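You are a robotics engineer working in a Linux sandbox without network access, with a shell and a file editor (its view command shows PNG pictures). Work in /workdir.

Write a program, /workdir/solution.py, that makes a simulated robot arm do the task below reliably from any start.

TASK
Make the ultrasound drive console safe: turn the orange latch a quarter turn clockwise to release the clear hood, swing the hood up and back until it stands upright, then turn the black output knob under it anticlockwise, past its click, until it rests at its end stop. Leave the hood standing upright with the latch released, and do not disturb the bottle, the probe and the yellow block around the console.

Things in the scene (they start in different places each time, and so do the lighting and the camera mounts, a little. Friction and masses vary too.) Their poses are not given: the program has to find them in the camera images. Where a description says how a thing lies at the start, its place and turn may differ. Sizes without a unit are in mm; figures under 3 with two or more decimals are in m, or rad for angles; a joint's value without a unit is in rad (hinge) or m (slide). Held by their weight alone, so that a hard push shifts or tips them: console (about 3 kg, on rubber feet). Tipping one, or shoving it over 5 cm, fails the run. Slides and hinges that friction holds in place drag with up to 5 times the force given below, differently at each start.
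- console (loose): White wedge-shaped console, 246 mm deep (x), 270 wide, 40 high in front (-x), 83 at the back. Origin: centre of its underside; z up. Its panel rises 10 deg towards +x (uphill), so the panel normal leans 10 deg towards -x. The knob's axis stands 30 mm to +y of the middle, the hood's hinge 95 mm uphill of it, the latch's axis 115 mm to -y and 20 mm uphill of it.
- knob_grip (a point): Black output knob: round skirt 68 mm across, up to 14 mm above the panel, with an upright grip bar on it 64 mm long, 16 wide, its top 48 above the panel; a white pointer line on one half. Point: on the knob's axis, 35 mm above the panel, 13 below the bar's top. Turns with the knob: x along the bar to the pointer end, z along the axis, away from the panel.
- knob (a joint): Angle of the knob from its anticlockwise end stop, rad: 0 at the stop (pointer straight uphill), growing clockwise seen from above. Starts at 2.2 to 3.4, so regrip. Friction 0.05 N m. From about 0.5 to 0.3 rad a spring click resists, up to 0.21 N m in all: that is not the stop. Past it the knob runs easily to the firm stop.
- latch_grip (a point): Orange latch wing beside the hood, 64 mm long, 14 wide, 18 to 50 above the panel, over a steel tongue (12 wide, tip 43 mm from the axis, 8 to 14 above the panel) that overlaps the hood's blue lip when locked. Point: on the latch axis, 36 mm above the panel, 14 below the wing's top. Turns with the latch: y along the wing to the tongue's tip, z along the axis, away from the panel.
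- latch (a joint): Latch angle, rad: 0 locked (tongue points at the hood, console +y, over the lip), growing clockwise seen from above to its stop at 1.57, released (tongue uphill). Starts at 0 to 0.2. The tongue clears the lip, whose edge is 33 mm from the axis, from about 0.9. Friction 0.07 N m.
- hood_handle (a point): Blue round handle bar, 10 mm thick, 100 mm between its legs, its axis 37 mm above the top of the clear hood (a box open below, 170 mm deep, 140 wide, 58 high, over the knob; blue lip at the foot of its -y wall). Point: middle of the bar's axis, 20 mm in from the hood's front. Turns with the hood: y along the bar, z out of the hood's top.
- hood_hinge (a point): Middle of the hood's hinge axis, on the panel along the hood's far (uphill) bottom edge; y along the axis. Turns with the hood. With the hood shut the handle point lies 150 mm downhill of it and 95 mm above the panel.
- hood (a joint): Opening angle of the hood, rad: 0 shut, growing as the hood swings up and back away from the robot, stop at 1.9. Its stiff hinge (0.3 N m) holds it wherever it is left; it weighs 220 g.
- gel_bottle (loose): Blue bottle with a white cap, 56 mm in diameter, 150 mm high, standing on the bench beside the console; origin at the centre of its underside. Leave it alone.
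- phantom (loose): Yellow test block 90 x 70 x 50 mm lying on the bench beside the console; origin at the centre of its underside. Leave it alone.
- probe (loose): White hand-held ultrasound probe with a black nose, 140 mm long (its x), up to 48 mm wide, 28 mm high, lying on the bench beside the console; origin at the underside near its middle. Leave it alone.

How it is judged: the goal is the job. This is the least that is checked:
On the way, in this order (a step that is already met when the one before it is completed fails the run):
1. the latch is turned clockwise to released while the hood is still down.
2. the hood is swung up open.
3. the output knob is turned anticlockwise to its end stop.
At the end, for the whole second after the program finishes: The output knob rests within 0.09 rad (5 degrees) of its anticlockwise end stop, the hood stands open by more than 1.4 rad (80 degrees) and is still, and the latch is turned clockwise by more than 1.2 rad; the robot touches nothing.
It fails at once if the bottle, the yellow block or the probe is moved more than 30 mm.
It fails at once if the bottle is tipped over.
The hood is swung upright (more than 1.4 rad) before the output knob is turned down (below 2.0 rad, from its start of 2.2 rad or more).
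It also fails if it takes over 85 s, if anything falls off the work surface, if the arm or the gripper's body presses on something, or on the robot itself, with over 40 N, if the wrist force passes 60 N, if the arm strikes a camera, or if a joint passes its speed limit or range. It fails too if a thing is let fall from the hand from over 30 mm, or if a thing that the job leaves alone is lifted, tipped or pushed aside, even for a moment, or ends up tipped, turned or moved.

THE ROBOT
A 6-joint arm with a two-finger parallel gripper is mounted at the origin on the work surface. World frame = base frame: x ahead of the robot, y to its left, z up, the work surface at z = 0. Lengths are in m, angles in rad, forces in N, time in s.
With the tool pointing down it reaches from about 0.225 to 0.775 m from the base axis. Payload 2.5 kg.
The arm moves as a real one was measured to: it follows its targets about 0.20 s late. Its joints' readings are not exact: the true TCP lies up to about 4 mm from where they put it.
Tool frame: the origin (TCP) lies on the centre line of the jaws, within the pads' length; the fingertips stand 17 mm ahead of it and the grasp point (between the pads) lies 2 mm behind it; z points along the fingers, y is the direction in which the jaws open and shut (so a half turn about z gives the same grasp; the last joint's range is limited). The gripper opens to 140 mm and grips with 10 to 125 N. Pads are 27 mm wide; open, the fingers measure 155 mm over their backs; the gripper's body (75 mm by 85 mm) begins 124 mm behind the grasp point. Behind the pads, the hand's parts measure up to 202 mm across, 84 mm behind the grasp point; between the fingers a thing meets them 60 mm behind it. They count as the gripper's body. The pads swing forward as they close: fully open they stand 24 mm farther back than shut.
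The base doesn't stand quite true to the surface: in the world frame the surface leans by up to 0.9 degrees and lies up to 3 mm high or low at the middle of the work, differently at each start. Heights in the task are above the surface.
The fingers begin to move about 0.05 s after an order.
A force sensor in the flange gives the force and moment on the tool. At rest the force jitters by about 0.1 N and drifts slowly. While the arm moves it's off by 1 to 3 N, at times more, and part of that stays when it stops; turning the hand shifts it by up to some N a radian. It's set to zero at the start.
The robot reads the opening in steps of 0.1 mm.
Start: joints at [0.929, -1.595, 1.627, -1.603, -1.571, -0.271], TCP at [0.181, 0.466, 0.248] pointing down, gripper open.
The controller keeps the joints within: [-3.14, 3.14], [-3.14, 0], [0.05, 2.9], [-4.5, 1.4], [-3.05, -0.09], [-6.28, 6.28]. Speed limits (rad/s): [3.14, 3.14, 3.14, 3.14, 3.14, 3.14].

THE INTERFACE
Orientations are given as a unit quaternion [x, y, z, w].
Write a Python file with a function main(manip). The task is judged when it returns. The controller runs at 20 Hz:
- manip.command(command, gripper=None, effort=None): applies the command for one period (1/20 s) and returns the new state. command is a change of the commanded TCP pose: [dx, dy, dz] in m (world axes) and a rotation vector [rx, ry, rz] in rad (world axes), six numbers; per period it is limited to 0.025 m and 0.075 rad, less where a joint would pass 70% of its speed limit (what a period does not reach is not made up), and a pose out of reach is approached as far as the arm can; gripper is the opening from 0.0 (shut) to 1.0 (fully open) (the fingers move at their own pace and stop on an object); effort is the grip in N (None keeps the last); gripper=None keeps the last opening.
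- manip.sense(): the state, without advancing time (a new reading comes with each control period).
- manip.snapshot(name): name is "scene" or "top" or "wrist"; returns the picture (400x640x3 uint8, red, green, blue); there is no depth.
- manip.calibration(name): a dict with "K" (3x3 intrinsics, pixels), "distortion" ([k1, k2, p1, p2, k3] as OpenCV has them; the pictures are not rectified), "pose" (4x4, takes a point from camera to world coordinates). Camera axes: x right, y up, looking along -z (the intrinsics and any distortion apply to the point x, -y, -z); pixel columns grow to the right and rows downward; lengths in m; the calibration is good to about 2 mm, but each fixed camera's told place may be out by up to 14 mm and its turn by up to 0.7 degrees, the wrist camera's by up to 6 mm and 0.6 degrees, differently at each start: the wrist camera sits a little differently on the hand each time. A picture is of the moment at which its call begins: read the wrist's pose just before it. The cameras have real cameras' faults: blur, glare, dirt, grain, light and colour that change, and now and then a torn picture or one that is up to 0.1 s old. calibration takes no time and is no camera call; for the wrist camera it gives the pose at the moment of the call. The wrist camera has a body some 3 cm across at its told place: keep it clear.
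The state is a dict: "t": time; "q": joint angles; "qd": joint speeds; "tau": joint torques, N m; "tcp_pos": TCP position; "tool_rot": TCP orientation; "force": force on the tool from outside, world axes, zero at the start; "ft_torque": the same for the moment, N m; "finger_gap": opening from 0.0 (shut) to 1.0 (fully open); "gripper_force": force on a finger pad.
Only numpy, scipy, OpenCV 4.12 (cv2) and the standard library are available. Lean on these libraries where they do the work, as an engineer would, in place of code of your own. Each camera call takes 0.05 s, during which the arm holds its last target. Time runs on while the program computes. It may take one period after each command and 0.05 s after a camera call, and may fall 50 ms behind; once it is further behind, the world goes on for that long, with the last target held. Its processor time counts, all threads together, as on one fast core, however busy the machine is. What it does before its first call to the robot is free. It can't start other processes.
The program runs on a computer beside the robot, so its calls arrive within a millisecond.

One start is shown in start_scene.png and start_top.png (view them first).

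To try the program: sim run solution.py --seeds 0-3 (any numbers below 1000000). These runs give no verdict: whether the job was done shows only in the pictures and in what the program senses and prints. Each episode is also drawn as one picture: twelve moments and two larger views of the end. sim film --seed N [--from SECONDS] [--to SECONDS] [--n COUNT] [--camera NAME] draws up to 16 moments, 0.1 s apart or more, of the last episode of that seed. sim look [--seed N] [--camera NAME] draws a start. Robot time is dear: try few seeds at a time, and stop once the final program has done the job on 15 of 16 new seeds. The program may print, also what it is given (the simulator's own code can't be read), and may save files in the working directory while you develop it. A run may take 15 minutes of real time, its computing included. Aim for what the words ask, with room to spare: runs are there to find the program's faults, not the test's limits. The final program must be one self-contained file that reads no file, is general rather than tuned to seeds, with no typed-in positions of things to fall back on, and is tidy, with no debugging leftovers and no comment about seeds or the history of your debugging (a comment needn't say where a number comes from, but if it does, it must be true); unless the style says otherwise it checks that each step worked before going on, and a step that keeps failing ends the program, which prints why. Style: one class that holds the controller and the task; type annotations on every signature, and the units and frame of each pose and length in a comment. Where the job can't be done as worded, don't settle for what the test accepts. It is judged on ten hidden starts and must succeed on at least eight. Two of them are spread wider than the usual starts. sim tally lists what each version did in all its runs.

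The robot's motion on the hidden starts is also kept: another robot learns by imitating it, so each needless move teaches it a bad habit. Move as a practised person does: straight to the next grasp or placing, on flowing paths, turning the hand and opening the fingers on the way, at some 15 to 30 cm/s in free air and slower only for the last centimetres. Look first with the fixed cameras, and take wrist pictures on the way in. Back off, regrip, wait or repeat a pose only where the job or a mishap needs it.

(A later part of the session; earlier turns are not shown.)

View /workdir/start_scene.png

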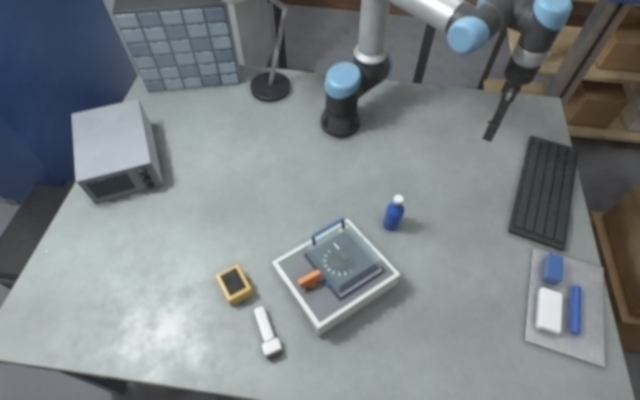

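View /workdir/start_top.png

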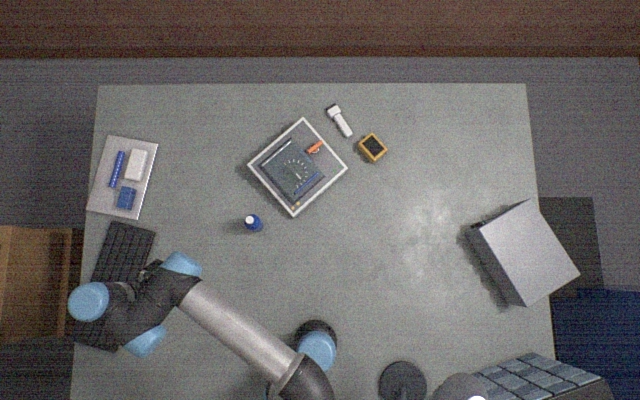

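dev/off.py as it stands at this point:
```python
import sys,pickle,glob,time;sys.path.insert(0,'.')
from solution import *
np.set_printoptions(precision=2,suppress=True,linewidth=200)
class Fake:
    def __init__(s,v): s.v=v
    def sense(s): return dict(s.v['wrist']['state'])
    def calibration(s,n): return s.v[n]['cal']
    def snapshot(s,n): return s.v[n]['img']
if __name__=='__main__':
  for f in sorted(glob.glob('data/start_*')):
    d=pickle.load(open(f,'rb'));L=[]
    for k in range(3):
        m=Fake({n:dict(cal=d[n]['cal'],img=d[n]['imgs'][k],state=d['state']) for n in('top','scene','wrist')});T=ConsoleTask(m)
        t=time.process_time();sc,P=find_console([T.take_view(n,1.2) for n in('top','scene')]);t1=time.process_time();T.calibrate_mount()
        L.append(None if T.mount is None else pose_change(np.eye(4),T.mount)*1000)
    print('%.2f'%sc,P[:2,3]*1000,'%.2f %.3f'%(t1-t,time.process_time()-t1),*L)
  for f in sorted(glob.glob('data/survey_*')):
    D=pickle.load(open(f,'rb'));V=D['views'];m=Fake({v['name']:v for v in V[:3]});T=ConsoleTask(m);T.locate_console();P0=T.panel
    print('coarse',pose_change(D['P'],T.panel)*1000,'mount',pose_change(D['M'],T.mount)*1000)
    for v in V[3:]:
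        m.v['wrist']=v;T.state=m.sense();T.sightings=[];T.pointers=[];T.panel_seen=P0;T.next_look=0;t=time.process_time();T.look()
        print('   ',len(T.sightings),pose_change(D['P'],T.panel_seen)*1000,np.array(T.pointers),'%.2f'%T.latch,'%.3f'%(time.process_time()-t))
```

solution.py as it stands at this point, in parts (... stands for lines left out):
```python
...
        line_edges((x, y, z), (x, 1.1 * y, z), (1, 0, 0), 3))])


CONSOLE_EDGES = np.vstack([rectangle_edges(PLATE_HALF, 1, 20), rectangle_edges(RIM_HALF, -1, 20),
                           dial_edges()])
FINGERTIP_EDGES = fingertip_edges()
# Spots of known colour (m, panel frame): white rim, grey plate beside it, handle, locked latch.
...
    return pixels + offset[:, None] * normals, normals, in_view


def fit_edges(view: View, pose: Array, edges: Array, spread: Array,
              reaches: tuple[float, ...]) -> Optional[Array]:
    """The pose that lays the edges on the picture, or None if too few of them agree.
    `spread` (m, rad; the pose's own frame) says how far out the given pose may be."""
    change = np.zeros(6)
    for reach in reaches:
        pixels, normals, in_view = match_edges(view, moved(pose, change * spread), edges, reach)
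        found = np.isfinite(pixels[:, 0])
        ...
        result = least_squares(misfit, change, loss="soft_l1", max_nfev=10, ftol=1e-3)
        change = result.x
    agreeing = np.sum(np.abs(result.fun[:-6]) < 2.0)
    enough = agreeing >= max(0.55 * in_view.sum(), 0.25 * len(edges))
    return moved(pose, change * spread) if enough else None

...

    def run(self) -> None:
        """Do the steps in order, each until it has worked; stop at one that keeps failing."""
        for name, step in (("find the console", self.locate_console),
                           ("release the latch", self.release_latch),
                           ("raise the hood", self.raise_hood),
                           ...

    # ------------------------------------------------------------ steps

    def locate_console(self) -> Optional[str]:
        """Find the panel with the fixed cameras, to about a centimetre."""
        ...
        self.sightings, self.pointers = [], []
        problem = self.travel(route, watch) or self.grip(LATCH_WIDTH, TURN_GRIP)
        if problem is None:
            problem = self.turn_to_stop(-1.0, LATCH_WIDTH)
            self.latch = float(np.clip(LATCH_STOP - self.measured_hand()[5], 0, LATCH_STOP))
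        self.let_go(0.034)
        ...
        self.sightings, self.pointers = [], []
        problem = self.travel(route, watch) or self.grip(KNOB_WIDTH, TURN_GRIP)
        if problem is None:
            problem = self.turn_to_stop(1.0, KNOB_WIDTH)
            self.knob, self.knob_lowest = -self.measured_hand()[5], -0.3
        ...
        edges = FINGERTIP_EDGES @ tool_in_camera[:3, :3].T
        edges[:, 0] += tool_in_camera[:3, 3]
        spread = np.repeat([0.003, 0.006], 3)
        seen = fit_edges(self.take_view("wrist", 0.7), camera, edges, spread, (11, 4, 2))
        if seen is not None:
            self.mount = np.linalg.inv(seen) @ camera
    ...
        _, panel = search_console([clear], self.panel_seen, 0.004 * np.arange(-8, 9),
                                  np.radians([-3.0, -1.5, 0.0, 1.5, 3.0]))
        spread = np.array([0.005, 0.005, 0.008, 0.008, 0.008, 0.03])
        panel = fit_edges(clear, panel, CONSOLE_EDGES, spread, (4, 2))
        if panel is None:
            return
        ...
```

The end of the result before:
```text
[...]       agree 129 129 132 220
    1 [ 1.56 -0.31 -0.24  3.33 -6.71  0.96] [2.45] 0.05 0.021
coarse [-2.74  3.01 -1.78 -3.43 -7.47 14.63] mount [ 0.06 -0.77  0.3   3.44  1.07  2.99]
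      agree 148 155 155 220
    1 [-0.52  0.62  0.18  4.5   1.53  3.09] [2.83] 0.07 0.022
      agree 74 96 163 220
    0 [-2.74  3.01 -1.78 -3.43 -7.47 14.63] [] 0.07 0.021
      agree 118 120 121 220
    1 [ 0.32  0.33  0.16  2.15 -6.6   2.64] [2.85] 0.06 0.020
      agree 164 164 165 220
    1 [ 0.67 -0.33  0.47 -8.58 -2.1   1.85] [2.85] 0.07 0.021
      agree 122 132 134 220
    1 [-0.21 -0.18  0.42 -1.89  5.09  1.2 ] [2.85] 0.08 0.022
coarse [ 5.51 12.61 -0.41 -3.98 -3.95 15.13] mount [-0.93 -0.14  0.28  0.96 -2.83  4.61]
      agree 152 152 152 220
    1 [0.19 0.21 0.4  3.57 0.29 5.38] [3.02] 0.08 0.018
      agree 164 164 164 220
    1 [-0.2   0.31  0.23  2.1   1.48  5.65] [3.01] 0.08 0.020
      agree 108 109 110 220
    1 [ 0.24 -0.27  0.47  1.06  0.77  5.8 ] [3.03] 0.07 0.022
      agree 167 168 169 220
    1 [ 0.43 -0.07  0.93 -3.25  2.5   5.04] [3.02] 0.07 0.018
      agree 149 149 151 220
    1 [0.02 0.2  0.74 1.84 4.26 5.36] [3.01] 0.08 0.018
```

```bash
cd /workdir; python3 - <<'E'
s=open('solution.py').read()
def rep(a,b):
    global s
    assert s.count(a)==1,a
    s=s.replace(a,b)
rep('''def fit_edges(view: View, pose: Array, edges: Array, spread: Array,
              reaches: tuple[float, ...]) -> Optional[Array]:
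    """The pose that lays the edges on the picture, or None if too few of them agree.
    `spread` (m, rad; the pose's own frame) says how far out the given pose may be."""
    change = np.zeros(6)
    for reach in reaches:''','''def fit_edges(view: View, pose: Array, spread: Array,
              stages: list[tuple[Array, float]]) -> Optional[Array]:
    """The pose that lays the edges on the picture, or None if too few of them agree.
    `spread` (m, rad; the pose's own frame) says how far out the given pose may be.
    Each stage names its edges and how many pixels to search around them."""
    change = np.zeros(6)
    for edges, reach in stages:''')
rep("max(0.55 * in_view","max(0.7 * in_view")
rep('''CONSOLE_EDGES = np.vstack([rectangle_edges(PLATE_HALF, 1, 20), rectangle_edges(RIM_HALF, -1, 20),
                           dial_edges()])''','''RIM_EDGES = np.vstack([rectangle_edges(PLATE_HALF, 1, 20), rectangle_edges(RIM_HALF, -1, 20)])
CONSOLE_EDGES = np.vstack([RIM_EDGES, dial_edges()])''')
rep('''camera, edges, spread, (11, 4, 2))''','''camera, spread,
                         [(edges, reach) for reach in (11, 4, 2)])''')
rep('''fit_edges(clear, panel, CONSOLE_EDGES, spread, (4, 2))''','''fit_edges(clear, panel, spread,
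                          [(RIM_EDGES, 7), (CONSOLE_EDGES, 3), (CONSOLE_EDGES, 2)])''')
open('solution.py','w').write(s)
E
OMP_NUM_THREADS=1 OPENBLAS_NUM_THREADS=1 python3 dev/off.py | cut -c1-130 | tail -24
cat > dev/tail.py <<'E'


import pickle, time
def main(manip):
    LOG=dict(steps=[],shots=[],ev=[])
    class Proxy:
        def sense(s): return manip.sense()
        def calibration(s,n): return manip.calibration(n)
        def snapshot(s,n):
            st=manip.sense();c=manip.calibration(n);im=manip.snapshot(n);LOG['shots'].append(dict(name=n,state=st,cal=c,img=im));return im
        def command(s,c,gripper=None,effort=None):
            st=manip.command(c,gripper=gripper,effort=effort)
            LOG['steps'].append(dict(s=st,hand=T.hand.copy(),panel=T.panel.copy(),target=T.target.copy(),g=gripper,phase=ph[-1],f0=T.rest_force,m0=T.rest_moment));return st
    ph=['']
    T=ConsoleTask(Proxy())
    def wrap(n):
        f=getattr(T,n)
        def g(*a):
            ph.append(n);t=T.state['t'];r=f(*a);ph.pop()
            LOG['ev'].append(dict(n=n,t0=t,t1=T.state['t'],r=r,latch=T.latch,hood=T.hood,knob=T.knob,sight=list(T.sightings),ptr=list(T.pointers),panel=T.panel_seen.copy(),mount=T.mount));return r
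        setattr(T,n,g)
    for n in ('locate_console','travel','grip','let_go','turn_to_stop','swing'): wrap(n)
    try: T.run()
    finally:
        tag='%.0f_%.0f'%tuple(LOG['ev'][0]['panel'][:2,3]*100)
        name='/workdir/data/run_%d_%s.pkl'%(time.time(),tag);pickle.dump(LOG,open(name,'wb'));print(name)
E
cat > dev/go.sh <<'E'
cd /workdir; cat solution.py dev/tail.py > dev/logged.py; sim run dev/logged.py --seeds $1
E
cat > dev/show.py <<'E'
import sys,pickle,glob;sys.path.insert(0,'.')
from solution import *
np.set_printoptions(precision=1,suppress=True,linewidth=220,floatmode='fixed')
def meas(r):
    s=r['s'];P=np.linalg.inv(r['panel'])@make_pose(s['tcp_pos'],Rotation.from_quat(s['tool_rot']).as_rotvec())
    e=Rotation.from_matrix(P[:3,:3]*(1,-1,-1)).as_euler('XYZ');e[2]=np.unwrap([r['hand'][5],e[2]])[1];return np.r_[P[:3,3],e]
verbose=sys.argv[1]=='-v'
for f in sys.argv[1+verbose:]:
    L=pickle.load(open(f,'rb'));print(f,'mount',None if L['ev'][-1]['mount'] is None else 'ok');prev=L['ev'][0]['panel']
    for e in L['ev']:
        S=[r for r in L['steps'] if e['t0']<r['s']['t']<=e['t1']]
        x=''
        if S and e['n'] in('grip','turn_to_stop','swing'):
            F=np.array([(r['s']['force']-r['f0'])@r['panel'][:3,:3] for r in S]);M=np.array([(r['s']['ft_torque']-r['m0'])@r['panel'][:3,2] for r in S])
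            x='F %s Mz med %.2f max %.2f yaw %.3f gap %.1f'%(abs(F).max(0),np.median(abs(M)),abs(M).max(),meas(S[-1])[5],S[-1]['s']['finger_gap']*140)
        if e['n']=='travel': x='shots %d seen %d ptr %s'%(sum(e['t0']<=s['state']['t']<e['t1'] for s in L['shots']),len(e['sight']),' '.join('%.2f'%p for p in e['ptr']))
        print(' %-12s %5.2f-%5.2f L%.2f H%.2f K%.2f'%(e['n'][:12],e['t0'],e['t1'],e['latch'],e['hood'],e['knob']),pose_change(prev,e['panel'])[[0,1,2,5]]*1000,x,e['r'] or '');prev=e['panel']
        if verbose and e['n']=='travel':
            for p in e['sight']: print('        ',pose_change(e['panel'],p)*1000)
    if verbose:
        for r in L['steps']:
            s=r['s'];m=meas(r)
            print('%.2f %-6s'%(s['t'],r['phase'][:6]),m[:3]*1000,'yaw %.3f cmd %.3f gap %.1f gf %.0f'%(m[5],r['hand'][5],s['finger_gap']*140,s['gripper_force']),(s['force']-r['f0'])@r['panel'][:3,:3],'%.2f'%((s['ft_torque']-r['m0'])@r['panel'][:3,2]))
E
bash dev/go.sh 3
```

```text
coarse [ 4.9  -4.67 -0.21  1.52  9.6   5.25] mount [ 0.13  0.46 -0.86 -1.61  0.91  1.22]
    1 [-0.35 -0.49 -1.52  1.21  4.07  0.97] [2.98] 0.13 0.025
    1 [-0.15 -0.15 -1.88  0.1   3.75  2.14] [2.97] 0.13 0.022
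    1 [-0.46  0.29 -1.45  1.24  3.61  1.58] [2.96] 0.14 0.022
    1 [ 0.49  0.34 -1.47  1.35  3.19  1.3 ] [2.98] 0.14 0.021
    1 [ 0.62 -0.21 -1.39 -1.61  1.66  0.78] [2.98] 0.14 0.020
coarse [ -2.25  15.04   0.93   6.67 -16.9    2.14] mount [-0.13  1.47 -0.76 -7.32  0.45  3.47]
    1 [-0.41 -1.88 -1.07 -0.38  1.49  3.78] [2.44] 0.06 0.020
    1 [-0.41 -1.12 -1.69 -3.11  4.02  3.88] [2.44] 0.05 0.019
    1 [-1.5   0.2  -0.77  4.29 10.18  3.81] [2.45] 0.05 0.019
    1 [ 0.76  1.48 -1.03  5.24 -0.8   4.15] [2.44] 0.06 0.020
    1 [ 1.57 -0.32 -0.31  3.57 -5.99  0.96] [2.45] 0.06 0.020
coarse [-2.74  3.01 -1.78 -3.43 -7.47 14.63] mount [ 0.06 -0.77  0.3   3.44  1.07  2.99]
    1 [-0.53  0.63  0.18  4.02  1.28  3.12] [2.83] 0.07 0.020
    0 [-2.74  3.01 -1.78 -3.43 -7.47 14.63] [] 0.07 0.020
    1 [ 0.33  0.32  0.23  1.82 -5.73  2.66] [2.85] 0.06 0.019
    1 [ 0.68 -0.33  0.46 -8.53 -1.88  1.73] [2.85] 0.07 0.021
    1 [-0.21 -0.19  0.34 -1.6   6.3   1.21] [2.85] 0.08 0.021
coarse [ 5.51 12.61 -0.41 -3.98 -3.95 15.13] mount [-0.93 -0.14  0.28  0.96 -2.83  4.61]
    1 [0.2  0.19 0.52 3.33 0.41 5.31] [3.02] 0.08 0.018
    1 [-0.21  0.3   0.24  2.09  1.29  5.61] [3.01] 0.07 0.020
    1 [ 0.23 -0.27  0.46  0.86  0.56  5.9 ] [3.03] 0.08 0.018
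    1 [ 0.43 -0.07  0.94 -3.1   2.57  5.02] [3.02] 0.07 0.019
    1 [0.03 0.19 0.67 2.12 5.15 5.33] [3.01] 0.08 0.020
seed 3: ran (20.4 s)
  peaks (forces smoothed over 0.04 s; joint_speed as a share of its limit): {'wrist_N': 22.5, 'joint_speed': 0.43}
  printed:
    Console safe: latch released, hood upright, knob at its stop.
    /workdir/data/run_1799217690_53_-7.pkl
seed 3 drawn, picture: /workdir/pics/film_17_3.png
1 run
```

View /workdir/pics/film_17_3.png

```bash
cd /workdir; python3 dev/show.py -v data/run_* > /tmp/o; head -40 /tmp/o; tail -n +41 /tmp/o | awk '$2!="travel" || NR%4==0' | tr -s ' '
```

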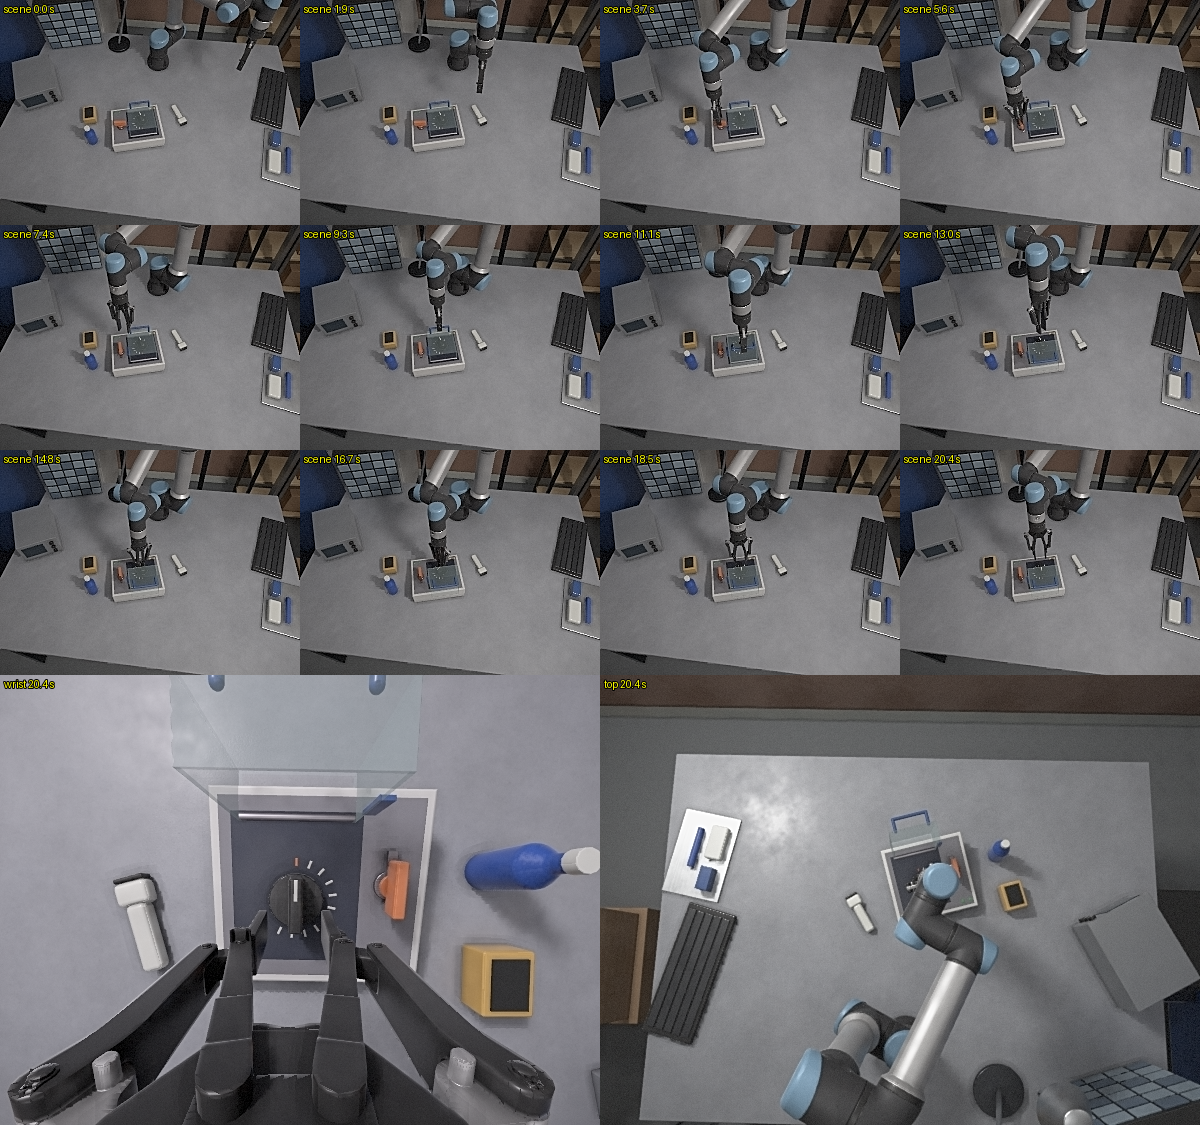

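```text
data/run_1799217690_53_-7.pkl mount ok
 locate_conso  0.00- 0.10 L0.10 H0.00 K2.80 [0.0 0.0 0.0 0.0]  
 travel        0.10- 4.10 L0.13 H0.00 K2.96 [-5.1  4.2 -2.0 -5.0] shots 5 seen 4 ptr 2.96 2.95 2.95 2.96 
         [ 0.0 -0.3  0.3 -1.0  1.5  0.1]
         [-0.1 -0.1  0.1 -0.3  0.0 -0.1]
         [-0.0  0.1 -0.1  0.3 -0.0 -0.4]
         [ 0.1  0.5 -0.3  4.0 -1.7  0.4]
 grip          4.10- 4.40 L0.13 H0.00 K2.96 [ 0.0  0.0  0.0 -0.0] F [1.0 0.9 3.9] Mz med 0.01 max 0.13 yaw 1.441 gap 12.2 
 turn_to_stop  4.40- 6.30 L0.13 H0.00 K2.96 [-0.4  0.3  0.0 -0.0] F [ 4.0  4.1 11.2] Mz med 0.13 max 0.68 yaw -0.014 gap 12.2 
 let_go        6.30- 6.45 L1.57 H0.00 K2.96 [-0.0  0.0  0.0 -0.0]  
 travel        6.45- 8.80 L1.57 H0.00 K2.96 [-0.0  0.0  0.0 -0.0] shots 0 seen 4 ptr 2.96 2.95 2.95 2.96 
         [ 0.4 -0.6  0.3 -1.0  1.5  0.1]
         [ 0.3 -0.4  0.1 -0.3  0.0 -0.1]
         [ 0.4 -0.2 -0.1  0.3 -0.0 -0.4]
         [ 0.4  0.1 -0.3  4.0 -1.7  0.4]
 grip          8.80- 9.10 L1.57 H0.00 K2.96 [-0.0  0.0  0.0 -0.0] F [2.6 0.3 0.4] Mz med 0.00 max 0.02 yaw -1.571 gap 8.3 
 swing         9.10-11.70 L1.57 H1.68 K2.96 [-2.3 -0.5  4.3 -0.0] F [18.4  3.4 15.3] Mz med 0.01 max 0.05 yaw -1.571 gap 8.3 
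 let_go       11.70-11.80 L1.57 H1.68 K2.96 [ 0.0  0.0 -0.0 -0.0]  
 travel       11.80-14.40 L1.56 H1.68 K2.97 [ 3.5  0.6 -3.9 -2.8] shots 6 seen 5 ptr 2.94 2.95 2.97 2.98 2.99 
         [-0.1  0.1  0.4 -9.6 -2.2 -0.5]
         [-0.1  0.0  0.1 -5.3  0.0  0.0]
         [-0.0 -0.1 -0.3  0.0  2.4 -0.4]
         [ 0.1 -0.0 -0.1  1.7  0.6  0.7]
         [ 0.2  0.1 -0.0  5.5 -2.4  1.0]
 grip         14.40-14.70 L1.56 H1.68 K2.97 [-0.0  0.1  0.0 -0.0] F [3.2 4.3 9.4] Mz med 0.02 max 0.03 yaw -2.975 gap 14.3 
 turn_to_stop 14.70-17.80 L1.56 H1.68 K2.97 [ 0.4  0.1  0.0 -0.0] F [4.7 3.6 8.4] Mz med 0.14 max 0.56 yaw 0.019 gap 14.3 
 let_go       17.80-18.00 L1.56 H1.68 K-0.02 [ 0.0  0.0 -0.0 -0.0]  
 travel       18.00-19.10 L1.57 H1.68 K-0.01 [-0.4  0.1  0.1  3.7] shots 4 seen 4 ptr -0.02 -0.01 -0.01 -0.01 
         [ 0.2 -0.0  0.0 -0.1 -0.1  0.3]
         [ 0.0  0.0 -0.4  0.5 -3.8 -0.3]
         [-0.0  0.0 -0.0  0.1  0.1 -0.5]
         [-0.1 -0.0  0.1 -1.0  1.2  0.4]
0.20 travel [-151.8  613.8  216.3] yaw 0.927 cmd 0.929 gap 140.1 gf 0 [-0.0 -0.1  0.1] 0.01
0.25 travel [-151.7  613.6  216.3] yaw 0.927 cmd 0.939 gap 140.1 gf 0 [-0.3  0.8 -0.0] -0.02
0.30 travel [-151.4  612.2  216.2] yaw 0.929 cmd 0.947 gap 140.1 gf 0 [-0.6  1.7 -0.6] -0.03
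0.35 travel [-150.6  608.7  216.0] yaw 0.933 cmd 0.957 gap 140.1 gf 0 [-0.6  1.2 -0.8] -0.02
0.40 travel [-149.3  603.4  215.7] yaw 0.938 cmd 0.969 gap 140.1 gf 0 [-0.5  1.4 -0.3] -0.03
0.45 travel [-147.5  596.3  215.4] yaw 0.945 cmd 0.981 gap 140.1 gf 0 [-0.9  1.2 -0.4] -0.03
0.50 travel [-145.4  587.6  215.0] yaw 0.953 cmd 0.993 gap 140.1 gf 0 [-1.4  0.0  0.3] -0.01
0.55 travel [-142.9  577.7  214.5] yaw 0.963 cmd 1.005 gap 140.1 gf 0 [0.1 1.0 0.5] -0.00
0.75 travel [-131.9 532.0 212.3] yaw 1.007 cmd 1.052 gap 140.1 gf 0 [-0.3 0.6 0.1] -0.01
0.95 travel [-120.6 483.7 209.7] yaw 1.053 cmd 1.098 gap 140.1 gf 0 [-0.2 0.6 -0.5] -0.00
1.15 travel [-109.3 435.0 207.1] yaw 1.100 cmd 1.144 gap 140.1 gf 0 [-0.8 0.9 -0.4] 0.01
1.35 travel [-98.0 386.3 204.4] yaw 1.146 cmd 1.190 gap 140.1 gf 0 [-0.7 0.1 1.1] 0.00
1.55 travel [-86.7 337.6 201.7] yaw 1.191 cmd 1.234 gap 140.1 gf 0 [-0.6 -0.6 -0.4] 0.01
1.75 travel [-75.4 289.0 199.0] yaw 1.235 cmd 1.277 gap 140.1 gf 0 [-0.1 -0.1 0.6] 0.01
1.95 travel [-64.2 240.4 196.1] yaw 1.279 cmd 1.320 gap 140.1 gf 0 [-0.5 -1.1 0.0] 0.00
2.15 travel [-52.9 191.7 193.2] yaw 1.321 cmd 1.360 gap 140.1 gf 0 [-1.1 1.1 0.7] -0.00
2.35 travel [-41.7 143.0 190.0] yaw 1.361 cmd 1.398 gap 92.7 gf 0 [ 0.0 1.5 -0.4] 0.01
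2.55 travel [-30.4 94.3 186.4] yaw 1.399 cmd 1.432 gap 44.8 gf 0 [-1.7 0.7 0.5] 0.01
2.75 travel [-19.2 45.6 181.7] yaw 1.432 cmd 1.460 gap 44.0 gf 0 [-0.3 0.6 0.0] 0.01
2.95 travel [ -8.1 -2.7 174.1] yaw 1.458 cmd 1.471 gap 44.0 gf 0 [-1.5 0.6 -0.2] 0.01
3.20 travel [ 6.4 -56.8 149.5] yaw 1.470 cmd 1.445 gap 44.0 gf 0 [-0.7 0.4 2.1] 0.01
3.50 travel [ 10.9 -82.4 93.7] yaw 1.443 cmd 1.433 gap 44.0 gf 0 [-1.1 -0.1 0.7] -0.00
3.75 travel [ 10.5 -85.2 61.3] yaw 1.437 cmd 1.440 gap 44.0 gf 0 [-0.7 0.8 0.2] 0.01
3.95 travel [ 10.2 -85.1 46.6] yaw 1.439 cmd 1.441 gap 44.0 gf 0 [-0.4 0.6 -0.0] 0.02
4.15 grip [ 10.0 -85.0 41.9] yaw 1.440 cmd 1.441 gap 44.0 gf 0 [ 0.2 -0.3 -0.4] -0.01
4.20 grip [ 10.0 -85.0 41.5] yaw 1.441 cmd 1.441 gap 36.7 gf 0 [ 0.5 -0.2 -0.2] -0.00
4.25 grip [ 10.0 -85.0 41.3] yaw 1.441 cmd 1.441 gap 28.8 gf 0 [ 0.2 0.1 -0.2] 0.01
4.30 grip [ 10.0 -85.0 41.2] yaw 1.441 cmd 1.441 gap 20.7 gf 0 [0.3 0.0 0.0] 0.00
4.35 grip [ 10.1 -85.0 41.2] yaw 1.441 cmd 1.441 gap 13.1 gf 19 [1.0 0.3 3.1] -0.12
4.40 grip [ 10.2 -85.1 41.3] yaw 1.441 cmd 1.441 gap 12.2 gf 40 [-0.1 0.9 3.9] -0.13
4.45 turn_t [ 10.2 -85.1 41.3] yaw 1.441 cmd 1.432 gap 12.2 gf 40 [-0.2 0.9 4.0] -0.10
4.50 turn_t [ 10.2 -85.1 41.3] yaw 1.440 cmd 1.415 gap 12.2 gf 40 [-0.4 1.0 4.2] -0.05
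4.55 turn_t [ 10.2 -85.1 41.3] yaw 1.436 cmd 1.388 gap 12.2 gf 40 [-0.3 1.1 4.3] 0.12
4.60 turn_t [ 10.2 -85.1 41.3] yaw 1.428 cmd 1.353 gap 12.2 gf 40 [-0.3 0.9 4.5] 0.12
4.65 turn_t [ 10.2 -85.1 41.3] yaw 1.413 cmd 1.310 gap 12.2 gf 40 [-0.4 1.4 4.3] 0.12
4.70 turn_t [ 10.2 -85.1 41.3] yaw 1.392 cmd 1.257 gap 12.2 gf 40 [-0.3 1.3 4.8] 0.12
4.75 turn_t [ 10.2 -85.1 41.3] yaw 1.363 cmd 1.196 gap 12.2 gf 40 [-0.3 1.1 4.3] 0.12
4.80 turn_t [ 10.1 -85.1 41.3] yaw 1.325 cmd 1.131 gap 12.2 gf 40 [-0.8 1.4 3.9] 0.12
4.85 turn_t [ 10.1 -85.0 41.3] yaw 1.280 cmd 1.066 gap 12.2 gf 40 [-1.1 1.9 4.1] 0.13
4.90 turn_t [ 10.1 -85.0 41.3] yaw 1.229 cmd 1.001 gap 12.2 gf 40 [-1.5 1.8 4.9] 0.15
4.95 turn_t [ 10.1 -85.0 41.3] yaw 1.172 cmd 0.936 gap 12.2 gf 40 [-2.2 1.9 5.5] 0.13
5.00 turn_t [ 10.0 -85.0 41.3] yaw 1.113 cmd 0.871 gap 12.2 gf 40 [-1.7 1.2 5.5] 0.14
5.05 turn_t [ 10.0 -85.0 41.3] yaw 1.051 cmd 0.806 gap 12.2 gf 40 [-1.6 1.2 5.9] 0.13
5.10 turn_t [ 10.0 -85.0 41.3] yaw 0.989 cmd 0.741 gap 12.2 gf 40 [-2.3 1.0 6.7] 0.13
5.15 turn_t [ 10.0 -85.0 41.3] yaw 0.925 cmd 0.676 gap 12.2 gf 40 [-2.1 1.8 7.1] 0.14
5.20 turn_t [ 9.9 -84.9 41.3] yaw 0.861 cmd 0.611 gap 12.2 gf 40 [-2.9 1.9 7.4] 0.15
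5.25 turn_t [ 9.9 -84.9 41.2] yaw 0.796 cmd 0.546 gap 12.2 gf 40 [-2.7 1.3 8.1] 0.16
5.30 turn_t [ 9.9 -84.9 41.2] yaw 0.732 cmd 0.481 gap 12.2 gf 40 [-2.7 2.2 7.8] 0.15
5.35 turn_t [ 9.9 -84.9 41.2] yaw 0.667 cmd 0.416 gap 12.2 gf 40 [-2.5 2.5 8.7] 0.14
5.40 turn_t [ 9.9 -84.9 41.2] yaw 0.602 cmd 0.351 gap 12.2 gf 40 [-3.0 2.9 9.5] 0.13
5.45 turn_t [ 9.9 -84.9 41.2] yaw 0.537 cmd 0.286 gap 12.2 gf 40 [-2.9 2.5 9.9] 0.12
5.50 turn_t [ 9.9 -84.8 41.2] yaw 0.472 cmd 0.223 gap 12.2 gf 40 [-4.0 2.8 9.3] 0.14
5.55 turn_t [ 9.9 -84.8 41.2] yaw 0.407 cmd 0.170 gap 12.2 gf 40 [-3.3 2.6 9.4] 0.13
5.60 turn_t [ 9.9 -84.8 41.2] yaw 0.344 cmd 0.126 gap 12.2 gf 40 [-3.8 3.1 10.2] 0.13
5.65 turn_t [ 9.9 -84.8 41.2] yaw 0.284 cmd 0.092 gap 12.2 gf 40 [-3.3 3.4 10.9] 0.13
5.70 turn_t [ 9.9 -84.8 41.2] yaw 0.230 cmd 0.068 gap 12.2 gf 40 [-3.8 4.1 11.2] 0.14
5.75 turn_t [ 9.9 -84.8 41.2] yaw 0.183 cmd 0.056 gap 12.2 gf 40 [-3.3 3.3 11.0] 0.14
5.80 turn_t [ 9.9 -84.8 41.2] yaw 0.144 cmd 0.046 gap 12.2 gf 40 [-3.7 3.0 10.3] 0.11
5.85 turn_t [ 9.9 -84.8 41.2] yaw 0.113 cmd 0.036 gap 12.2 gf 40 [-3.8 3.0 10.3] 0.12
5.90 turn_t [ 9.9 -84.8 41.2] yaw 0.089 cmd 0.026 gap 12.2 gf 40 [-3.9 3.3 10.2] 0.13
5.95 turn_t [ 10.0 -84.8 41.3] yaw 0.070 cmd 0.016 gap 12.2 gf 40 [-3.0 2.6 9.9] 0.12
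6.00 turn_t [ 10.0 -84.8 41.3] yaw 0.055 cmd 0.006 gap 12.2 gf 40 [-3.5 2.7 9.8] 0.12
6.05 turn_t [ 10.0 -84.8 41.3] yaw 0.041 cmd -0.004 gap 12.2 gf 40 [-2.9 2.4 10.0] 0.12
6.10 turn_t [ 10.0 -84.8 41.3] yaw 0.029 cmd -0.014 gap 12.2 gf 40 [-2.5 2.1 9.5] 0.11
6.15 turn_t [ 10.0 -84.8 41.3] yaw 0.017 cmd -0.024 gap 12.2 gf 40 [-2.6 2.2 9.4] 0.11
6.20 turn_t [ 10.0 -84.8 41.3] yaw 0.006 cmd -0.034 gap 12.2 gf 40 [-2.4 1.7 9.5] 0.10
6.25 turn_t [ 10.0 -84.8 41.3] yaw -0.004 cmd -0.044 gap 12.2 gf 40 [-2.4 1.7 9.2] 0.31
6.30 turn_t [ 10.0 -84.8 41.3] yaw -0.014 cmd -0.054 gap 12.2 gf 40 [-2.0 0.9 8.2] 0.68
6.35 let_go [ 10.0 -84.8 41.3] yaw -0.024 cmd -0.014 gap 12.2 gf 41 [-2.2 1.4 7.4] 0.91
6.40 let_go [ 10.0 -84.9 41.1] yaw -0.030 cmd -0.014 gap 22.2 gf 0 [ 1.4 -2.1 -0.6] -0.06
6.45 let_go [ 10.0 -85.0 41.0] yaw -0.028 cmd -0.014 gap 32.9 gf 0 [ 1.0 -2.3 -0.2] -0.03
6.55 travel [ 9.9 -85.0 41.2] yaw -0.021 cmd -0.014 gap 34.0 gf 0 [ 0.9 -2.0 -0.7] -0.02
6.75 travel [ 9.8 -84.9 52.3] yaw -0.016 cmd -0.023 gap 34.0 gf 0 [ 1.8 -1.8 -1.9] -0.03
6.95 travel [ 9.1 -83.7 88.7] yaw -0.039 cmd -0.157 gap 34.0 gf 0 [ 1.2 -2.1 -1.9] -0.00
7.15 travel [ 2.1 -72.7 129.4] yaw -0.190 cmd -0.418 gap 44.0 gf 0 [ 2.1 -2.9 -1.8] -0.05
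7.35 travel [ -9.8 -54.5 149.6] yaw -0.430 cmd -0.678 gap 44.0 gf 0 [ 0.5 -2.9 -0.3] -0.04
7.55 travel [-22.3 -35.3 157.6] yaw -0.687 cmd -0.938 gap 44.0 gf 0 [ 0.5 -3.9 -1.6] -0.03
7.75 travel [-34.8 -16.1 159.7] yaw -0.947 cmd -1.198 gap 44.0 gf 0 [-0.3 -3.2 -0.6] -0.03
7.95 travel [-47.3 3.1 156.9] yaw -1.207 cmd -1.458 gap 44.0 gf 0 [-0.6 -3.1 0.6] -0.03
8.15 travel [-58.7 20.6 142.2] yaw -1.444 cmd -1.563 gap 44.0 gf 0 [-1.1 -3.1 0.3] -0.04
8.35 travel [-63.6 28.0 119.2] yaw -1.545 cmd -1.571 gap 44.0 gf 0 [-0.7 -3.1 -0.2] -0.04
8.55 travel [-64.8 29.7 101.8] yaw -1.567 cmd -1.571 gap 44.0 gf 0 [-1.0 -3.3 -0.9] -0.03
8.75 travel [-65.0 30.0 93.2] yaw -1.570 cmd -1.571 gap 44.0 gf 0 [-1.4 -2.7 -0.6] -0.04
8.85 grip [-65.0 30.0 91.8] yaw -1.571 cmd -1.571 gap 44.0 gf 0 [ 0.1 -0.2 -0.0] 0.01
8.90 grip [-65.0 30.0 91.5] yaw -1.571 cmd -1.571 gap 36.7 gf 0 [ 0.1 -0.2 -0.2] 0.00
8.95 grip [-65.0 30.0 91.3] yaw -1.571 cmd -1.571 gap 28.8 gf 0 [ 0.1 -0.1 0.2] -0.00
9.00 grip [-65.0 30.0 91.2] yaw -1.571 cmd -1.571 gap 20.7 gf 0 [ 0.4 -0.3 -0.1] -0.01
9.05 grip [-65.0 30.0 91.1] yaw -1.571 cmd -1.571 gap 12.7 gf 0 [ 0.1 0.1 -0.1] 0.00
9.10 grip [-64.7 30.0 91.2] yaw -1.571 cmd -1.571 gap 8.3 gf 26 [2.6 0.2 0.4] 0.02
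9.15 swing [-64.7 30.0 91.2] yaw -1.571 cmd -1.571 gap 8.3 gf 26 [2.3 0.2 0.8] 0.02
9.20 swing [-64.7 30.0 91.2] yaw -1.571 cmd -1.571 gap 8.3 gf 26 [ 2.3 -0.2 -0.8] 0.02
9.25 swing [-64.6 30.1 91.3] yaw -1.571 cmd -1.571 gap 8.3 gf 25 [ 2.3 -1.1 -5.3] 0.02
9.30 swing [-64.4 30.1 91.8] yaw -1.571 cmd -1.571 gap 8.3 gf 25 [ 2.4 -1.7 -5.6] 0.01
9.35 swing [-63.8 30.1 92.8] yaw -1.571 cmd -1.571 gap 8.3 gf 25 [ 1.6 -1.8 -6.0] 0.01
9.40 swing [-62.9 30.1 94.3] yaw -1.571 cmd -1.571 gap 8.3 gf 25 [ 1.0 -2.3 -5.9] 0.02
9.45 swing [-61.6 30.1 96.3] yaw -1.571 cmd -1.571 gap 8.3 gf 25 [-0.3 -2.5 -5.4] 0.00
9.50 swing [-59.8 30.0 98.9] yaw -1.571 cmd -1.571 gap 8.3 gf 25 [-0.8 -3.1 -4.8] 0.02
9.55 swing [-57.6 30.0 101.9] yaw -1.571 cmd -1.571 gap 8.3 gf 25 [-3.1 -2.6 -4.3] 0.02
9.60 swing [-54.9 29.9 105.5] yaw -1.571 cmd -1.571 gap 8.3 gf 25 [-5.8 -1.9 -2.2] 0.02
9.65 swing [-51.6 29.9 109.6] yaw -1.571 cmd -1.571 gap 8.3 gf 26 [-9.1 -1.4 -0.2] 0.03
9.70 swing [-47.7 29.8 114.0] yaw -1.571 cmd -1.571 gap 8.3 gf 26 [-12.6 -0.9 3.7] 0.02
9.75 swing [-43.2 29.7 118.7] yaw -1.572 cmd -1.571 gap 8.3 gf 26 [-15.0 0.1 7.4] 0.04
9.80 swing [-38.2 29.6 123.5] yaw -1.572 cmd -1.571 gap 8.3 gf 27 [-18.4 1.2 11.3] 0.05
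9.85 swing [-32.6 29.5 128.1] yaw -1.572 cmd -1.571 gap 8.3 gf 26 [-15.6 -0.3 9.5] 0.02
9.90 swing [-26.8 29.5 132.8] yaw -1.571 cmd -1.571 gap 8.3 gf 26 [-16.1 0.2 12.0] 0.01
9.95 swing [-20.9 29.4 137.3] yaw -1.571 cmd -1.571 gap 8.3 gf 26 [-16.6 0.4 13.8] 0.02
10.00 swing [-14.7 29.3 141.6] yaw -1.571 cmd -1.571 gap 8.3 gf 26 [-17.0 0.5 14.1] 0.03
10.05 swing [ -8.3 29.2 145.7] yaw -1.571 cmd -1.571 gap 8.3 gf 26 [-16.1 0.9 14.6] 0.01
10.10 swing [ -1.8 29.2 149.5] yaw -1.571 cmd -1.571 gap 8.3 gf 26 [-14.9 0.4 15.3] 0.03
10.15 swing [ 5.0 29.1 153.1] yaw -1.571 cmd -1.571 gap 8.3 gf 26 [-13.8 -0.3 15.1] -0.00
10.20 swing [ 11.8 29.1 156.4] yaw -1.571 cmd -1.571 gap 8.3 gf 26 [-12.9 -0.7 14.8] -0.00
10.25 swing [ 18.7 29.1 159.5] yaw -1.571 cmd -1.571 gap 8.3 gf 26 [-11.9 -1.9 14.1] -0.00
10.30 swing [ 25.8 29.1 162.2] yaw -1.571 cmd -1.571 gap 8.3 gf 26 [-10.8 -2.2 13.9] 0.01
10.35 swing [ 32.9 29.1 164.6] yaw -1.571 cmd -1.571 gap 8.3 gf 25 [-9.1 -2.6 10.1] 0.01
10.40 swing [ 40.1 29.1 166.8] yaw -1.571 cmd -1.571 gap 8.3 gf 25 [-7.8 -2.3 8.2] 0.03
10.45 swing [ 47.4 29.1 168.6] yaw -1.571 cmd -1.571 gap 8.3 gf 25 [-8.1 -2.8 9.4] 0.01
10.50 swing [ 54.7 29.2 170.1] yaw -1.571 cmd -1.571 gap 8.3 gf 25 [-7.8 -3.0 9.7] 0.02
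10.55 swing [ 62.1 29.2 171.3] yaw -1.571 cmd -1.571 gap 8.3 gf 25 [-5.8 -2.7 8.4] 0.01
10.60 swing [ 69.5 29.2 172.1] yaw -1.571 cmd -1.571 gap 8.3 gf 25 [-5.5 -3.4 7.7] 0.02
10.65 swing [ 77.0 29.2 172.7] yaw -1.571 cmd -1.571 gap 8.3 gf 25 [-5.6 -2.6 2.0] 0.01
10.70 swing [ 84.5 29.2 173.0] yaw -1.571 cmd -1.571 gap 8.3 gf 25 [-4.2 -3.1 4.6] 0.01
10.75 swing [ 92.0 29.3 172.9] yaw -1.571 cmd -1.571 gap 8.3 gf 25 [-4.0 -2.6 2.0] 0.02
10.80 swing [ 99.5 29.3 172.6] yaw -1.571 cmd -1.571 gap 8.3 gf 25 [-4.1 -2.1 5.3] 0.01
10.85 swing [106.9 29.3 171.7] yaw -1.571 cmd -1.571 gap 8.3 gf 25 [-1.9 -2.3 2.0] 0.00
10.90 swing [114.4 29.3 170.7] yaw -1.571 cmd -1.571 gap 8.3 gf 25 [-3.9 -2.5 5.0] -0.00
10.95 swing [121.8 29.3 169.3] yaw -1.571 cmd -1.571 gap 8.3 gf 25 [-2.4 -2.2 3.0] 0.01
11.00 swing [129.1 29.3 167.6] yaw -1.571 cmd -1.571 gap 8.3 gf 25 [-3.1 -3.0 2.7] 0.01
11.05 swing [136.3 29.3 165.6] yaw -1.571 cmd -1.571 gap 8.3 gf 25 [-3.7 -1.9 3.8] 0.01
11.10 swing [143.5 29.3 163.2] yaw -1.571 cmd -1.571 gap 8.3 gf 25 [-2.4 -2.0 3.9] 0.02
11.15 swing [150.5 29.3 160.6] yaw -1.571 cmd -1.571 gap 8.3 gf 25 [-1.6 -2.5 2.5] 0.01
11.20 swing [157.4 29.4 157.7] yaw -1.571 cmd -1.571 gap 8.3 gf 26 [-2.7 -1.3 3.1] -0.00
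11.25 swing [164.0 29.4 154.6] yaw -1.571 cmd -1.571 gap 8.3 gf 26 [-2.8 -1.0 3.2] -0.00
11.30 swing [170.0 29.4 151.5] yaw -1.571 cmd -1.571 gap 8.3 gf 26 [-2.4 -2.1 2.5] 0.01
11.35 swing [175.5 29.4 148.4] yaw -1.571 cmd -1.571 gap 8.3 gf 26 [-2.2 -1.4 3.3] 0.01
11.40 swing [180.4 29.5 145.4] yaw -1.571 cmd -1.571 gap 8.3 gf 26 [-1.1 -1.7 2.3] 0.00
11.45 swing [184.6 29.5 142.7] yaw -1.571 cmd -1.571 gap 8.3 gf 26 [-1.9 -1.5 3.2] 0.01
11.50 swing [188.2 29.5 140.2] yaw -1.571 cmd -1.571 gap 8.3 gf 26 [-1.2 -1.8 3.3] 0.01
11.55 swing [191.2 29.6 138.1] yaw -1.571 cmd -1.571 gap 8.3 gf 26 [-1.1 -2.1 3.6] 0.00
11.60 swing [193.5 29.6 136.4] yaw -1.571 cmd -1.571 gap 8.3 gf 26 [-1.2 -2.2 3.0] 0.01
11.65 swing [195.2 29.6 135.2] yaw -1.571 cmd -1.571 gap 8.3 gf 26 [-1.4 -2.4 2.3] 0.01
11.70 swing [196.4 29.6 134.2] yaw -1.571 cmd -1.571 gap 8.3 gf 26 [-1.3 -2.2 3.0] -0.00
11.75 let_go [197.2 29.6 133.7] yaw -1.571 cmd -1.571 gap 8.3 gf 26 [-1.5 -2.2 2.7] 0.01
11.80 let_go [197.7 29.9 133.2] yaw -1.571 cmd -1.571 gap 18.3 gf 0 [-0.4 -0.1 -0.4] 0.01
11.95 travel [198.2 30.0 133.5] yaw -1.571 cmd -1.571 gap 25.9 gf 0 [ 0.4 -0.2 -1.3] 0.01
12.15 travel [198.2 30.0 150.6] yaw -1.572 cmd -1.593 gap 25.9 gf 0 [ 0.2 -0.5 -1.4] 0.01
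12.35 travel [190.5 29.6 189.5] yaw -1.629 cmd -1.809 gap 25.9 gf 0 [ 1.5 -0.0 0.0] 0.01
12.55 travel [160.1 29.5 214.6] yaw -1.829 cmd -2.069 gap 25.9 gf 0 [ 0.3 -0.5 0.5] 0.01
12.75 travel [122.2 29.5 221.8] yaw -2.079 cmd -2.328 gap 25.9 gf 0 [ 0.2 -0.5 -0.3] 0.01
12.95 travel [ 83.3 29.4 220.8] yaw -2.337 cmd -2.588 gap 25.9 gf 0 [ 1.1 0.9 -0.1] 0.02
13.20 travel [ 35.9 28.9 210.1] yaw -2.639 cmd -2.861 gap 35.9 gf 0 [-0.4 1.5 1.8] 0.00
13.50 travel [ -0.6 29.4 154.9] yaw -2.882 cmd -2.946 gap 46.0 gf 0 [-0.0 2.6 1.1] 0.02
13.80 travel [-8.9 29.9 90.2] yaw -2.950 cmd -2.969 gap 46.0 gf 0 [-1.5 1.4 1.2] 0.01
14.05 travel [-9.8 29.9 58.0] yaw -2.969 cmd -2.974 gap 46.0 gf 0 [-1.9 2.5 0.5] 0.02
14.25 travel [-10.0 30.0 43.5] yaw -2.974 cmd -2.975 gap 46.0 gf 0 [-1.1 1.7 -0.6] 0.04
14.45 grip [-10.0 30.0 38.8] yaw -2.975 cmd -2.975 gap 46.0 gf 0 [-0.1 0.3 -0.0] 0.01
14.50 grip [-10.0 30.0 38.5] yaw -2.975 cmd -2.975 gap 38.7 gf 0 [-0.0 0.4 0.0] 0.00
14.55 grip [-10.0 30.0 38.3] yaw -2.975 cmd -2.975 gap 30.7 gf 0 [-0.2 0.4 0.2] 0.02
14.60 grip [-10.0 30.0 38.2] yaw -2.975 cmd -2.975 gap 22.6 gf 0 [-0.4 0.5 0.2] 0.02
14.65 grip [-10.0 30.1 38.1] yaw -2.975 cmd -2.975 gap 15.2 gf 20 [-2.9 4.3 9.4] 0.03
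14.70 grip [-9.9 30.1 38.3] yaw -2.975 cmd -2.975 gap 14.3 gf 40 [-3.2 3.7 8.1] 0.02
14.75 turn_t [-9.9 30.0 38.3] yaw -2.975 cmd -2.966 gap 14.3 gf 40 [-3.2 3.6 8.0] 0.01
14.80 turn_t [-9.9 30.0 38.3] yaw -2.974 cmd -2.949 gap 14.3 gf 40 [-3.2 3.3 8.2] -0.05
14.85 turn_t [-9.9 30.0 38.3] yaw -2.970 cmd -2.922 gap 14.3 gf 40 [-3.3 3.1 8.4] -0.10
14.90 turn_t [-9.9 30.0 38.3] yaw -2.962 cmd -2.887 gap 14.3 gf 40 [-3.3 3.0 7.8] -0.10
14.95 turn_t [-9.8 30.0 38.3] yaw -2.947 cmd -2.844 gap 14.3 gf 40 [-2.6 3.1 7.6] -0.11
15.00 turn_t [-9.8 30.0 38.3] yaw -2.926 cmd -2.791 gap 14.3 gf 40 [-2.6 2.5 7.1] -0.11
15.05 turn_t [-9.8 29.9 38.3] yaw -2.897 cmd -2.730 gap 14.3 gf 39 [-3.0 1.7 7.1] -0.11
15.10 turn_t [-9.8 29.9 38.3] yaw -2.859 cmd -2.665 gap 14.3 gf 39 [-1.7 1.7 7.6] -0.11
15.15 turn_t [-9.8 29.9 38.3] yaw -2.814 cmd -2.600 gap 14.3 gf 39 [-0.9 1.9 7.3] -0.12
15.20 turn_t [-9.8 29.9 38.3] yaw -2.763 cmd -2.535 gap 14.3 gf 39 [-1.5 1.4 6.9] -0.15
15.25 turn_t [-9.8 29.9 38.3] yaw -2.706 cmd -2.470 gap 14.3 gf 39 [-1.9 1.3 6.0] -0.11
15.30 turn_t [-9.8 29.9 38.3] yaw -2.647 cmd -2.405 gap 14.3 gf 39 [-1.6 0.3 5.8] -0.13
15.35 turn_t [-9.8 29.9 38.3] yaw -2.586 cmd -2.340 gap 14.3 gf 39 [-0.9 1.0 5.1] -0.12
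15.40 turn_t [-9.8 29.9 38.3] yaw -2.523 cmd -2.275 gap 14.3 gf 39 [-0.5 1.0 4.5] -0.14
15.45 turn_t [-9.8 29.9 38.3] yaw -2.459 cmd -2.210 gap 14.3 gf 39 [-1.1 0.4 5.5] -0.13
15.50 turn_t [-9.8 29.9 38.3] yaw -2.395 cmd -2.145 gap 14.3 gf 39 [0.3 0.1 5.0] -0.14
15.55 turn_t [-9.8 29.9 38.3] yaw -2.331 cmd -2.080 gap 14.3 gf 39 [ 0.3 -0.4 4.0] -0.13
15.60 turn_t [-9.8 29.8 38.3] yaw -2.266 cmd -2.015 gap 14.3 gf 39 [ 0.0 -0.0 3.8] -0.14
15.65 turn_t [-9.8 29.8 38.3] yaw -2.201 cmd -1.950 gap 14.3 gf 39 [ 1.4 -0.5 4.7] -0.14
15.70 turn_t [-9.7 29.8 38.3] yaw -2.136 cmd -1.885 gap 14.3 gf 39 [ 1.4 -1.6 3.6] -0.13
15.75 turn_t [-9.7 29.8 38.3] yaw -2.071 cmd -1.820 gap 14.3 gf 39 [ 0.8 -1.2 3.8] -0.15
15.80 turn_t [-9.7 29.8 38.3] yaw -2.006 cmd -1.755 gap 14.3 gf 39 [ 1.1 -1.4 3.4] -0.14
15.85 turn_t [-9.7 29.8 38.3] yaw -1.941 cmd -1.690 gap 14.3 gf 39 [ 0.5 -1.2 2.6] -0.15
15.90 turn_t [-9.7 29.8 38.3] yaw -1.876 cmd -1.625 gap 14.3 gf 39 [ 0.9 -1.2 3.2] -0.16
15.95 turn_t [-9.7 29.8 38.3] yaw -1.811 cmd -1.560 gap 14.3 gf 39 [ 2.0 -1.7 3.2] -0.15
16.00 turn_t [-9.7 29.8 38.3] yaw -1.746 cmd -1.495 gap 14.3 gf 39 [ 2.4 -2.0 2.4] -0.16
16.05 turn_t [-9.6 29.8 38.3] yaw -1.681 cmd -1.430 gap 14.3 gf 39 [ 1.5 -1.8 2.1] -0.15
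16.10 turn_t [-9.6 29.8 38.3] yaw -1.616 cmd -1.365 gap 14.3 gf 39 [ 1.9 -1.5 2.0] -0.15
16.15 turn_t [-9.6 29.8 38.3] yaw -1.551 cmd -1.300 gap 14.3 gf 39 [ 2.6 -1.7 2.3] -0.15
16.20 turn_t [-9.6 29.8 38.3] yaw -1.486 cmd -1.235 gap 14.3 gf 39 [ 3.1 -1.8 2.4] -0.15
16.25 turn_t [-9.6 29.8 38.3] yaw -1.421 cmd -1.170 gap 14.3 gf 39 [ 3.5 -2.1 3.2] -0.17
16.30 turn_t [-9.6 29.9 38.3] yaw -1.356 cmd -1.105 gap 14.3 gf 39 [ 3.6 -2.2 3.0] -0.16
16.35 turn_t [-9.6 29.9 38.3] yaw -1.291 cmd -1.040 gap 14.3 gf 39 [ 3.4 -2.2 1.9] -0.14
16.40 turn_t [-9.6 29.9 38.3] yaw -1.226 cmd -0.975 gap 14.3 gf 39 [ 2.9 -2.0 2.6] -0.16
16.45 turn_t [-9.6 29.9 38.3] yaw -1.161 cmd -0.910 gap 14.3 gf 39 [ 3.8 -1.4 2.3] -0.15
16.50 turn_t [-9.6 29.9 38.3] yaw -1.096 cmd -0.845 gap 14.3 gf 39 [ 3.7 -1.5 2.5] -0.17
16.55 turn_t [-9.6 29.9 38.3] yaw -1.031 cmd -0.780 gap 14.3 gf 39 [ 4.3 -1.7 2.0] -0.16
16.60 turn_t [-9.6 30.0 38.3] yaw -0.966 cmd -0.715 gap 14.3 gf 39 [ 3.9 -0.7 2.5] -0.15
16.65 turn_t [-9.6 30.0 38.3] yaw -0.901 cmd -0.650 gap 14.3 gf 39 [ 3.9 -1.3 3.1] -0.16
16.70 turn_t [-9.6 30.0 38.3] yaw -0.836 cmd -0.585 gap 14.3 gf 39 [ 4.2 -1.8 3.7] -0.14
16.75 turn_t [-9.6 30.0 38.3] yaw -0.771 cmd -0.520 gap 14.3 gf 39 [ 4.4 -1.3 2.7] -0.16
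16.80 turn_t [-9.6 30.0 38.3] yaw -0.706 cmd -0.455 gap 14.3 gf 39 [ 4.7 -0.3 2.3] -0.16
16.85 turn_t [-9.6 30.0 38.3] yaw -0.641 cmd -0.390 gap 14.3 gf 39 [ 4.4 -0.0 2.6] -0.15
16.90 turn_t [-9.7 30.0 38.3] yaw -0.576 cmd -0.325 gap 14.3 gf 39 [4.2 0.9 3.5] -0.15
16.95 turn_t [-9.7 30.0 38.3] yaw -0.511 cmd -0.260 gap 14.3 gf 39 [4.1 1.0 4.4] -0.15
17.00 turn_t [-9.7 30.0 38.3] yaw -0.446 cmd -0.201 gap 14.3 gf 39 [4.2 0.4 4.3] -0.42
17.05 turn_t [-9.7 30.1 38.3] yaw -0.382 cmd -0.151 gap 14.3 gf 39 [4.3 1.3 5.2] -0.40
17.10 turn_t [-9.7 30.1 38.3] yaw -0.320 cmd -0.111 gap 14.3 gf 39 [4.3 1.6 5.2] -0.32
17.15 turn_t [-9.7 30.1 38.3] yaw -0.262 cmd -0.081 gap 14.3 gf 39 [4.0 1.7 4.7] -0.23
17.20 turn_t [-9.7 30.1 38.3] yaw -0.210 cmd -0.062 gap 14.3 gf 39 [4.0 1.8 5.3] -0.16
17.25 turn_t [-9.7 30.1 38.3] yaw -0.166 cmd -0.052 gap 14.3 gf 39 [3.2 1.0 4.9] -0.11
17.30 turn_t [-9.7 30.1 38.3] yaw -0.130 cmd -0.042 gap 14.3 gf 39 [3.1 1.3 5.4] -0.07
17.35 turn_t [-9.7 30.1 38.3] yaw -0.103 cmd -0.032 gap 14.3 gf 39 [3.0 1.6 6.1] -0.07
17.40 turn_t [-9.7 30.1 38.3] yaw -0.081 cmd -0.022 gap 14.3 gf 39 [2.5 1.7 5.7] -0.07
17.45 turn_t [-9.7 30.1 38.3] yaw -0.063 cmd -0.012 gap 14.3 gf 40 [2.8 1.6 5.6] -0.10
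17.50 turn_t [-9.7 30.1 38.3] yaw -0.048 cmd -0.002 gap 14.3 gf 40 [2.6 1.7 5.8] -0.12
17.55 turn_t [-9.7 30.1 38.3] yaw -0.035 cmd 0.008 gap 14.3 gf 40 [2.4 1.8 6.0] -0.12
17.60 turn_t [-9.7 30.1 38.3] yaw -0.024 cmd 0.018 gap 14.3 gf 40 [2.8 2.0 6.3] -0.11
17.65 turn_t [-9.7 30.1 38.3] yaw -0.012 cmd 0.028 gap 14.3 gf 40 [2.8 1.6 6.1] -0.13
17.70 turn_t [-9.7 30.1 38.3] yaw -0.002 cmd 0.038 gap 14.3 gf 40 [3.2 2.1 6.4] -0.13
17.75 turn_t [-9.7 30.1 38.3] yaw 0.009 cmd 0.048 gap 14.3 gf 40 [2.9 1.8 6.5] -0.23
17.80 turn_t [-9.8 30.1 38.3] yaw 0.019 cmd 0.058 gap 14.3 gf 40 [2.7 2.2 6.9] -0.56
17.85 let_go [-9.8 30.1 38.3] yaw 0.029 cmd 0.019 gap 14.3 gf 40 [2.6 2.8 7.1] -0.82
17.90 let_go [-10.0 30.0 38.1] yaw 0.034 cmd 0.019 gap 24.3 gf 0 [ 3.0 -0.6 0.0] -0.01
17.95 let_go [-10.0 30.0 38.0] yaw 0.032 cmd 0.019 gap 36.7 gf 0 [ 3.2 -0.4 0.2] 0.00
18.00 let_go [-10.0 30.0 38.0] yaw 0.029 cmd 0.019 gap 45.4 gf 0 [ 3.5 -0.5 0.2] -0.01
18.05 travel [-10.0 30.0 38.0] yaw 0.025 cmd 0.019 gap 46.0 gf 0 [ 3.1 -0.7 0.1] -0.02
18.25 travel [-10.2 30.1 44.3] yaw 0.020 cmd 0.019 gap 46.0 gf 0 [ 3.8 -0.5 -1.6] -0.02
18.45 travel [-9.8 29.8 70.4] yaw 0.019 cmd 0.019 gap 46.0 gf 0 [ 3.4 0.0 -0.3] -0.02
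18.75 travel [ -9.6 30.0 107.3] yaw 0.017 cmd 0.019 gap 46.0 gf 0 [ 3.0 -0.4 -0.4] -0.01
19.05 travel [ -9.9 30.0 125.3] yaw 0.018 cmd 0.019 gap 46.0 gf 0 [ 3.3 -0.5 -0.2] -0.01
```

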